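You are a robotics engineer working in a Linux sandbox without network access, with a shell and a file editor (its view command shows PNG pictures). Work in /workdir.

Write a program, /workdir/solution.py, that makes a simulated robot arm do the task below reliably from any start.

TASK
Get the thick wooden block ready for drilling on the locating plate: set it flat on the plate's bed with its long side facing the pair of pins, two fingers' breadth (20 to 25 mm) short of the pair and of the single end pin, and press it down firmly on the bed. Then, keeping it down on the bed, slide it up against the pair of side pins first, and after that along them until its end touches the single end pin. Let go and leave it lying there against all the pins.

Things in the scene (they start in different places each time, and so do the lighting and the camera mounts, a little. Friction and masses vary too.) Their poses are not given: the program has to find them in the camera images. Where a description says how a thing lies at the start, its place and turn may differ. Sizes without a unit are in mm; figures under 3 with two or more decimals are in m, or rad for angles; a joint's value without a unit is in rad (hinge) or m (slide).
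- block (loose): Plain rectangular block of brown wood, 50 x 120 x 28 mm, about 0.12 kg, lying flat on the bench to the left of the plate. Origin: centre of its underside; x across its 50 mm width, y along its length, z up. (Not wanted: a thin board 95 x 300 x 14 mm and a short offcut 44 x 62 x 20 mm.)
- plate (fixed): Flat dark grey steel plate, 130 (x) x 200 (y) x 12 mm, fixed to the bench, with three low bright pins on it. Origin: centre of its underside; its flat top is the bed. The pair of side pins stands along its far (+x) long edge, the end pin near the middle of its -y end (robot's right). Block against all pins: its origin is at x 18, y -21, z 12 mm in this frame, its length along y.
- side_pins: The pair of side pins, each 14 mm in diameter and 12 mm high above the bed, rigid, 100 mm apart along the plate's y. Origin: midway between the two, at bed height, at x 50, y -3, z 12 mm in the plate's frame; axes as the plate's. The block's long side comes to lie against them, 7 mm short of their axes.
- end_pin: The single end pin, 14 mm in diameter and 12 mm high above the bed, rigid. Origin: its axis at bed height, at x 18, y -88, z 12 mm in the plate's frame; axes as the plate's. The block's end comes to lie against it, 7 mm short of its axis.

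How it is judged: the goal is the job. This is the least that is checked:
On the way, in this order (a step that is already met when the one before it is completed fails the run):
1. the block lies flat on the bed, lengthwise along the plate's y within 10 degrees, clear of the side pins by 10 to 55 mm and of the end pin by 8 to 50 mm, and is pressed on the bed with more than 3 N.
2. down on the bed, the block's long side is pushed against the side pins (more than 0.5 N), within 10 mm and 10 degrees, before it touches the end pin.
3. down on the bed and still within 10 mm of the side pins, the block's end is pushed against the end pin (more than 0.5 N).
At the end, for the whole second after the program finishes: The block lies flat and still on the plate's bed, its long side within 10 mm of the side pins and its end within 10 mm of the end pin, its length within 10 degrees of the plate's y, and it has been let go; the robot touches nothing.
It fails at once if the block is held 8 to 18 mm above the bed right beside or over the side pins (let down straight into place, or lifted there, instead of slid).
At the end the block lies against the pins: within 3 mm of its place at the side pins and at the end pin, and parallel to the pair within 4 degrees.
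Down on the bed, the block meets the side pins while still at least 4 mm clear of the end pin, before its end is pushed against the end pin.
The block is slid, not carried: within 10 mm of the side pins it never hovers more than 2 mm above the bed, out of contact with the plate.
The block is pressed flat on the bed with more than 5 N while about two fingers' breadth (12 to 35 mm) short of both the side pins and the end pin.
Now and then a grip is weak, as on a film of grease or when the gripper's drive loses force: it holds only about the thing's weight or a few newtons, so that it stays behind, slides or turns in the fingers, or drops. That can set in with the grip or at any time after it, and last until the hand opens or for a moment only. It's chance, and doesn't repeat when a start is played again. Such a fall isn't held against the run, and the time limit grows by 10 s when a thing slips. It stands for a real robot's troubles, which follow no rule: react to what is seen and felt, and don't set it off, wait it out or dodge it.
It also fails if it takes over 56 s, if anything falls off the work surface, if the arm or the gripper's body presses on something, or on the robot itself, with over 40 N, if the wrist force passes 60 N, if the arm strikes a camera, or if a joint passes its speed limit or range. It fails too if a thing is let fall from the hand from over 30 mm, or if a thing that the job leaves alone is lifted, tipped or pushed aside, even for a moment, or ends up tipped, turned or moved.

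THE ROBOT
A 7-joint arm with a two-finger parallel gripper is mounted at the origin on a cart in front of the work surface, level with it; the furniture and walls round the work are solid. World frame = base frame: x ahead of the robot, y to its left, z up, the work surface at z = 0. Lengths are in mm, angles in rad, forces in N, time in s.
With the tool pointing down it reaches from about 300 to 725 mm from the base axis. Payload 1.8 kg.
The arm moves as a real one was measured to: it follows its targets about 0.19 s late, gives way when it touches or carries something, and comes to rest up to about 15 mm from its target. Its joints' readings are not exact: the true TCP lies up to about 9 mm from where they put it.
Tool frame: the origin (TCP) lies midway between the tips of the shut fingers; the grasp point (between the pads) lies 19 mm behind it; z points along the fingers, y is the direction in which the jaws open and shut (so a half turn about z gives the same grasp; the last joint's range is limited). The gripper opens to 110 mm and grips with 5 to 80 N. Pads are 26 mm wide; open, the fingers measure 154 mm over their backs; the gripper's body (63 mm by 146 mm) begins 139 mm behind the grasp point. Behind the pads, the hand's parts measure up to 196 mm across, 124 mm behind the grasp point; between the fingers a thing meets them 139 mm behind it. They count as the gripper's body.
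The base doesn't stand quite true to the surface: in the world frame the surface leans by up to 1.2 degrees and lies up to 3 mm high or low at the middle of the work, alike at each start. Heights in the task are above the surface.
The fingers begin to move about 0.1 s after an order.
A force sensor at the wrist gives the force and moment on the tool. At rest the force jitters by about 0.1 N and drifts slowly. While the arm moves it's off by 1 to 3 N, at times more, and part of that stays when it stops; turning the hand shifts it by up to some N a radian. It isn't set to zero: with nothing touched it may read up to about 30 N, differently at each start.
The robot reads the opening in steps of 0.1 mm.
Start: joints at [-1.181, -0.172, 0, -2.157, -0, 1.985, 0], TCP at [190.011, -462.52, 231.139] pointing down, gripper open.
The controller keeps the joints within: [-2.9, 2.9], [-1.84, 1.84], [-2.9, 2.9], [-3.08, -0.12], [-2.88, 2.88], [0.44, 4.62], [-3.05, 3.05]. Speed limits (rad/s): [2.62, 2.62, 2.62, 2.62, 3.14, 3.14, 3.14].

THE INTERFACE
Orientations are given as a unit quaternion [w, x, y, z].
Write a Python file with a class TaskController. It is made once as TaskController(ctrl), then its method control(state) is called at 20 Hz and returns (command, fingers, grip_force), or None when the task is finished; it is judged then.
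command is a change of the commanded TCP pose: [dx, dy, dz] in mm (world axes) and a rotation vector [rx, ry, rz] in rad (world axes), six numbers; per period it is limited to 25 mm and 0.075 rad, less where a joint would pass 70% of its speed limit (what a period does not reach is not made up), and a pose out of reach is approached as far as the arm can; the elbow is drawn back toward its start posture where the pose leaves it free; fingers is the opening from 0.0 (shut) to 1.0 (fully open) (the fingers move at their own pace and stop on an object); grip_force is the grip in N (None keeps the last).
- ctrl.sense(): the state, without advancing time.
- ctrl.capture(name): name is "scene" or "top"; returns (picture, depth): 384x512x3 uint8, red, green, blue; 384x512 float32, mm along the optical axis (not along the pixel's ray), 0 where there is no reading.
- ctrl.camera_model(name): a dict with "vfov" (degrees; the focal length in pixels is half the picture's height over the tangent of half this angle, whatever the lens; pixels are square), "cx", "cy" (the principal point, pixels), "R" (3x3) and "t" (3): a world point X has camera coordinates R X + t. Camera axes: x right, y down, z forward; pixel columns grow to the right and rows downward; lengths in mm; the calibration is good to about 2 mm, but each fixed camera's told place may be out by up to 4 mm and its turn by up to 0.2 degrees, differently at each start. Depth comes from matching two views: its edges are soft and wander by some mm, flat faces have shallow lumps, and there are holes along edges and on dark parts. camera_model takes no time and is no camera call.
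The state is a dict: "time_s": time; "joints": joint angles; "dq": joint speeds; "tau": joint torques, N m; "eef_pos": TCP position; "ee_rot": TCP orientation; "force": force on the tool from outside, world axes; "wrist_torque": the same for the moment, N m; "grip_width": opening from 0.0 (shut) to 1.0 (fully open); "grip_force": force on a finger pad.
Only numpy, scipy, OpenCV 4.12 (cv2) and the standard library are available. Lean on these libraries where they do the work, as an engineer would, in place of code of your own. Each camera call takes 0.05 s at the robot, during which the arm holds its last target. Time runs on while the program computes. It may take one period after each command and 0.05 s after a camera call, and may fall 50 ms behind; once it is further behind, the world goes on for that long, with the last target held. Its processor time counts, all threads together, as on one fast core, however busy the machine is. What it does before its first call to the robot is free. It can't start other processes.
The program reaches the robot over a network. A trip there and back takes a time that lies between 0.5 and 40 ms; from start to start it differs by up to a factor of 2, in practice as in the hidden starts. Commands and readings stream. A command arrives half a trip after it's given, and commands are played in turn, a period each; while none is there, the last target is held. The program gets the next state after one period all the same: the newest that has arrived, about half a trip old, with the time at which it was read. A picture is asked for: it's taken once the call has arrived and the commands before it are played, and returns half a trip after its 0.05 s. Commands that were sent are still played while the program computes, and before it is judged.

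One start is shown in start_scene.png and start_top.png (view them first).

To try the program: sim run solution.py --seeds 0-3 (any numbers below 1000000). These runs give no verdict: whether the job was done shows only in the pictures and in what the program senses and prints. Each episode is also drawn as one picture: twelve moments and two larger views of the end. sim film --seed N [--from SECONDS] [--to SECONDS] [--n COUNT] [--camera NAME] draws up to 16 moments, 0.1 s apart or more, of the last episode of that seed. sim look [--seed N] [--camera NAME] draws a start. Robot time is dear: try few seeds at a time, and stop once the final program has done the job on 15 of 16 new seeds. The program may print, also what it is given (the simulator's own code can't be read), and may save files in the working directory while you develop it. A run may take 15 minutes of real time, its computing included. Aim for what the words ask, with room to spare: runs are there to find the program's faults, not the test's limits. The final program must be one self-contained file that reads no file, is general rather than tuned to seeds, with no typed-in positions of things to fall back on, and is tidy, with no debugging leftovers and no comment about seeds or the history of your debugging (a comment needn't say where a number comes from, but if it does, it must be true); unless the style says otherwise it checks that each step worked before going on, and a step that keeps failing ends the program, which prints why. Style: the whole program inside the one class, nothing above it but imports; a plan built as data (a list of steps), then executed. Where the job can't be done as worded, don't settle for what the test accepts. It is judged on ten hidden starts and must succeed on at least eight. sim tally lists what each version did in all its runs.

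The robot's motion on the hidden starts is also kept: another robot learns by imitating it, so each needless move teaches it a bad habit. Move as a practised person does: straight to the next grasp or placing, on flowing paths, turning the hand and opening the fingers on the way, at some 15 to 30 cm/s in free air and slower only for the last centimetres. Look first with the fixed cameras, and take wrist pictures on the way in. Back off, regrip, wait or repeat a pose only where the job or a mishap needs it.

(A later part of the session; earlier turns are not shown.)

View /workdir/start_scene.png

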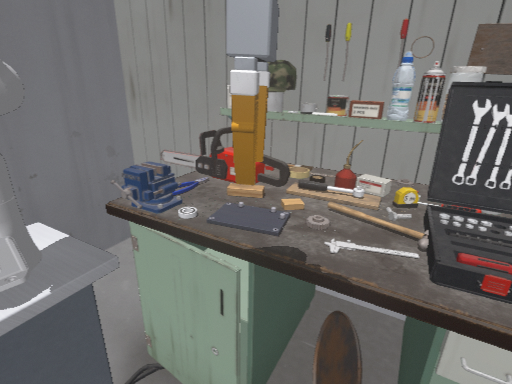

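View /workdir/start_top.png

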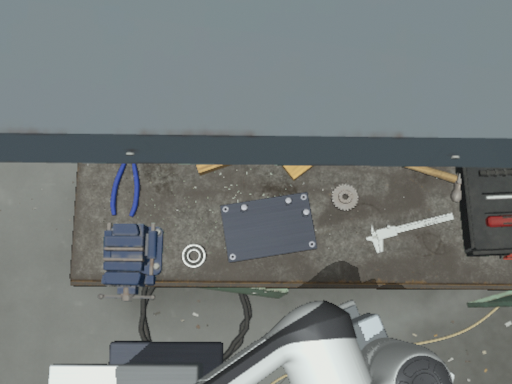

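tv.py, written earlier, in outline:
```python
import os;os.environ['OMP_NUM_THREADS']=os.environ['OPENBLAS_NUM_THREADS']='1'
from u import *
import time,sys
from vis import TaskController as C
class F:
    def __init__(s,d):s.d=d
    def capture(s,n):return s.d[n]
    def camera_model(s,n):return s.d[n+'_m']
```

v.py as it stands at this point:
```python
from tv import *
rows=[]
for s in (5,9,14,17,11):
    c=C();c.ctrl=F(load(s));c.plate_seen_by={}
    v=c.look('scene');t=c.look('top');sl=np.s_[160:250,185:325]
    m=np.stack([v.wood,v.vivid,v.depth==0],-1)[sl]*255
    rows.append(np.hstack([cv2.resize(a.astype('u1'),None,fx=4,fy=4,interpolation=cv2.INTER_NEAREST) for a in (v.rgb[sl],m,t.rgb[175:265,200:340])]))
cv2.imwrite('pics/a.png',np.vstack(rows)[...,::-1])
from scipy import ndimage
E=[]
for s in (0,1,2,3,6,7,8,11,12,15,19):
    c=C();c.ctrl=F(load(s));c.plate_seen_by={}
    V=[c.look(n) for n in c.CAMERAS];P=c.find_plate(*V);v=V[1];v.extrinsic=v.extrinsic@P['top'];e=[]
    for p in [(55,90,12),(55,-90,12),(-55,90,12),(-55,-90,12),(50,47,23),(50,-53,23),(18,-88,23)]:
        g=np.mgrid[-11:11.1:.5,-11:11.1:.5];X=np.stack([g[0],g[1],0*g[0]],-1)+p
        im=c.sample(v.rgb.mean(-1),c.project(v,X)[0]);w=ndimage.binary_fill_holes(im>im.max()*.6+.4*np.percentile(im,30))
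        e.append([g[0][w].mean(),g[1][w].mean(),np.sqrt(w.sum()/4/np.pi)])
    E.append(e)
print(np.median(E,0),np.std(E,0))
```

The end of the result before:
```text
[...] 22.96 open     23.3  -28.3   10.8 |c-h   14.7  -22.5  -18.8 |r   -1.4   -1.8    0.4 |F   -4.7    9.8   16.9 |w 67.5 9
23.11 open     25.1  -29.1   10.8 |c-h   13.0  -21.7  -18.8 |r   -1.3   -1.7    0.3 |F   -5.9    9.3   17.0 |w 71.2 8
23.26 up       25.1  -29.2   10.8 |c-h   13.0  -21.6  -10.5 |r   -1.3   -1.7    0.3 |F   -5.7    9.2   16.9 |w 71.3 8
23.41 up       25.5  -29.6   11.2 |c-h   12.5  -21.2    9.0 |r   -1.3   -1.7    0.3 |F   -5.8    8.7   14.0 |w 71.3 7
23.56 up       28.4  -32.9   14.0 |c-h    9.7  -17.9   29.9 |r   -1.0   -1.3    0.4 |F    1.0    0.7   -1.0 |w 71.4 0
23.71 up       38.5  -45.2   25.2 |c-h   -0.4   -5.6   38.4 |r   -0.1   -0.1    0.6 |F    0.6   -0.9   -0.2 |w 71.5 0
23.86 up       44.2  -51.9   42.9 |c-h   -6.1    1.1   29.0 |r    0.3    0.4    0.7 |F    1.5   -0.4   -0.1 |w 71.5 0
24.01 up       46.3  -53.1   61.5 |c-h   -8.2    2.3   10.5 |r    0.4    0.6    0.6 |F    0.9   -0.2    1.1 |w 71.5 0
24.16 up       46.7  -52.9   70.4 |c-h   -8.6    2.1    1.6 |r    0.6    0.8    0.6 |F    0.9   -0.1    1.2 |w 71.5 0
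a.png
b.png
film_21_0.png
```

View /workdir/pics/film_21_0.png

```bash
cd /workdir; cat > v.py <<'E'
from tv import *
L,P=pickle.load(open('data/ident.pkl','rb'));c=C()
r=[]
for tag,H,V in [P[i] for i in (0,1,3,4)]:
    r.append(np.hstack([draw(c,v,[H[None,:3,3]],H[:3,3]+(0,0,20),160,90,5) for v in V]))
cv2.imwrite('pics/a.png',np.vstack(r)[...,::-1])
for l in L:
    if l['tag']=='close':print(l['time_s'],l['grip_width']*110,l['grip_force'])
E
python3 v.py
```

View /workdir/pics/a.png

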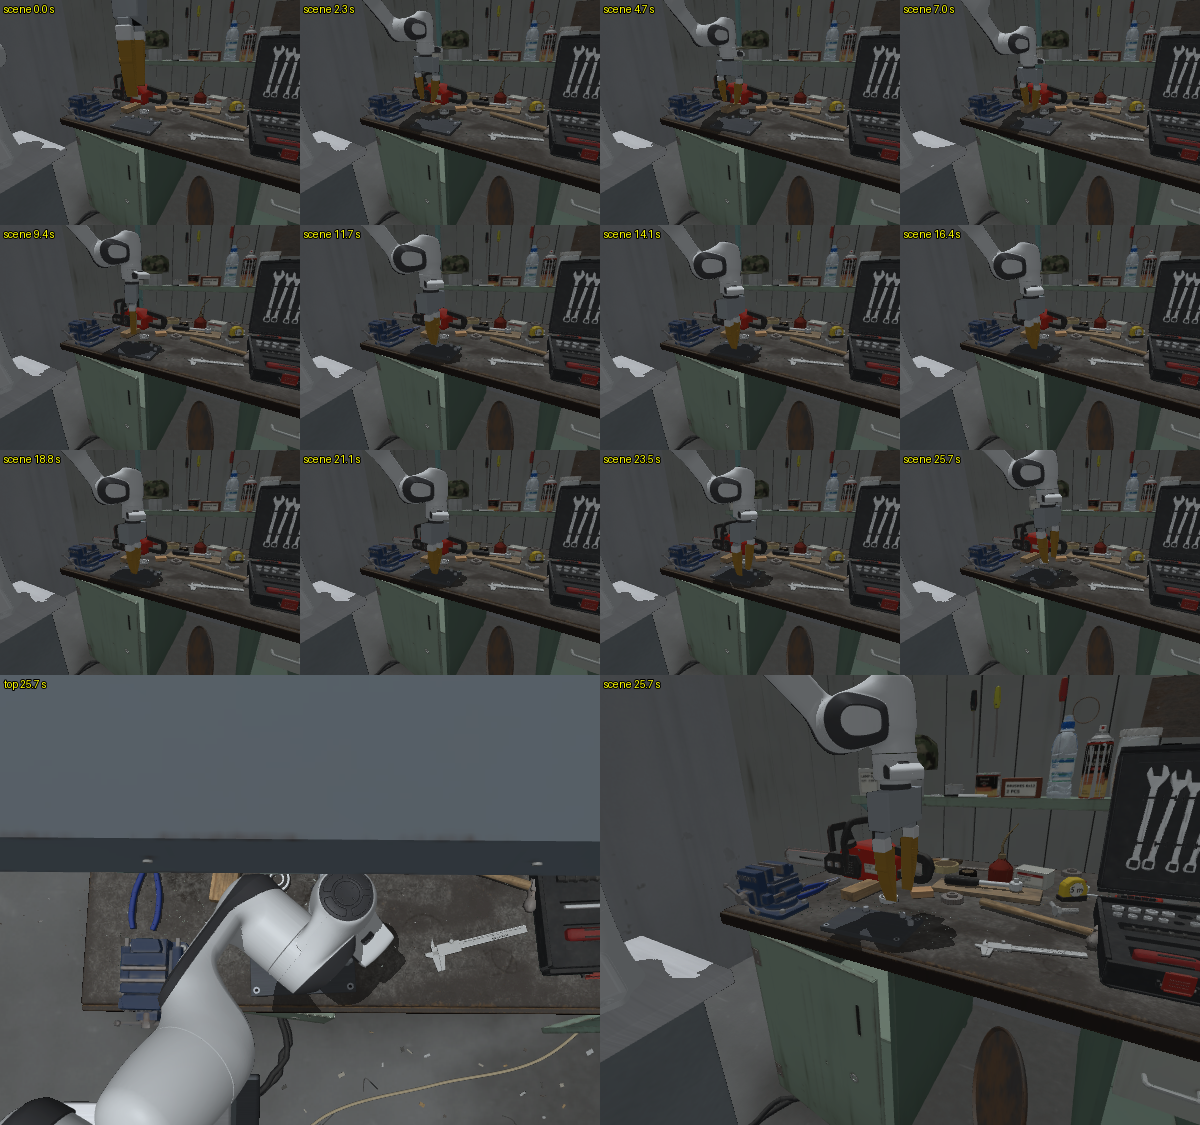

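```text
6.0167 82.51294117647058 0.0
6.0667 82.51294117647058 0.0
6.1167 82.51294117647058 0.0
6.1667 75.67999999999999 0.0
6.2167 59.736470588235285 0.0
6.2667 47.72705882352941 39.98310811727379
6.3167 47.72705882352941 39.98596046414832
6.3667 47.72705882352941 39.985604699800206
6.4167 47.72705882352941 39.98555153221787
6.4667 48.762352941176474 12.138865739107132
6.5167 49.48705882352941 3.3309761434793472
6.5667 49.59058823529411 2.6713740080595016
6.6167 49.59058823529411 2.5837671384215355
6.6667 49.59058823529411 2.5707941874861717
6.7167 49.59058823529411 2.5688057765364647
6.7667 49.59058823529411 2.5685307383537292
6.8167 49.59058823529411 2.5684621185064316
```

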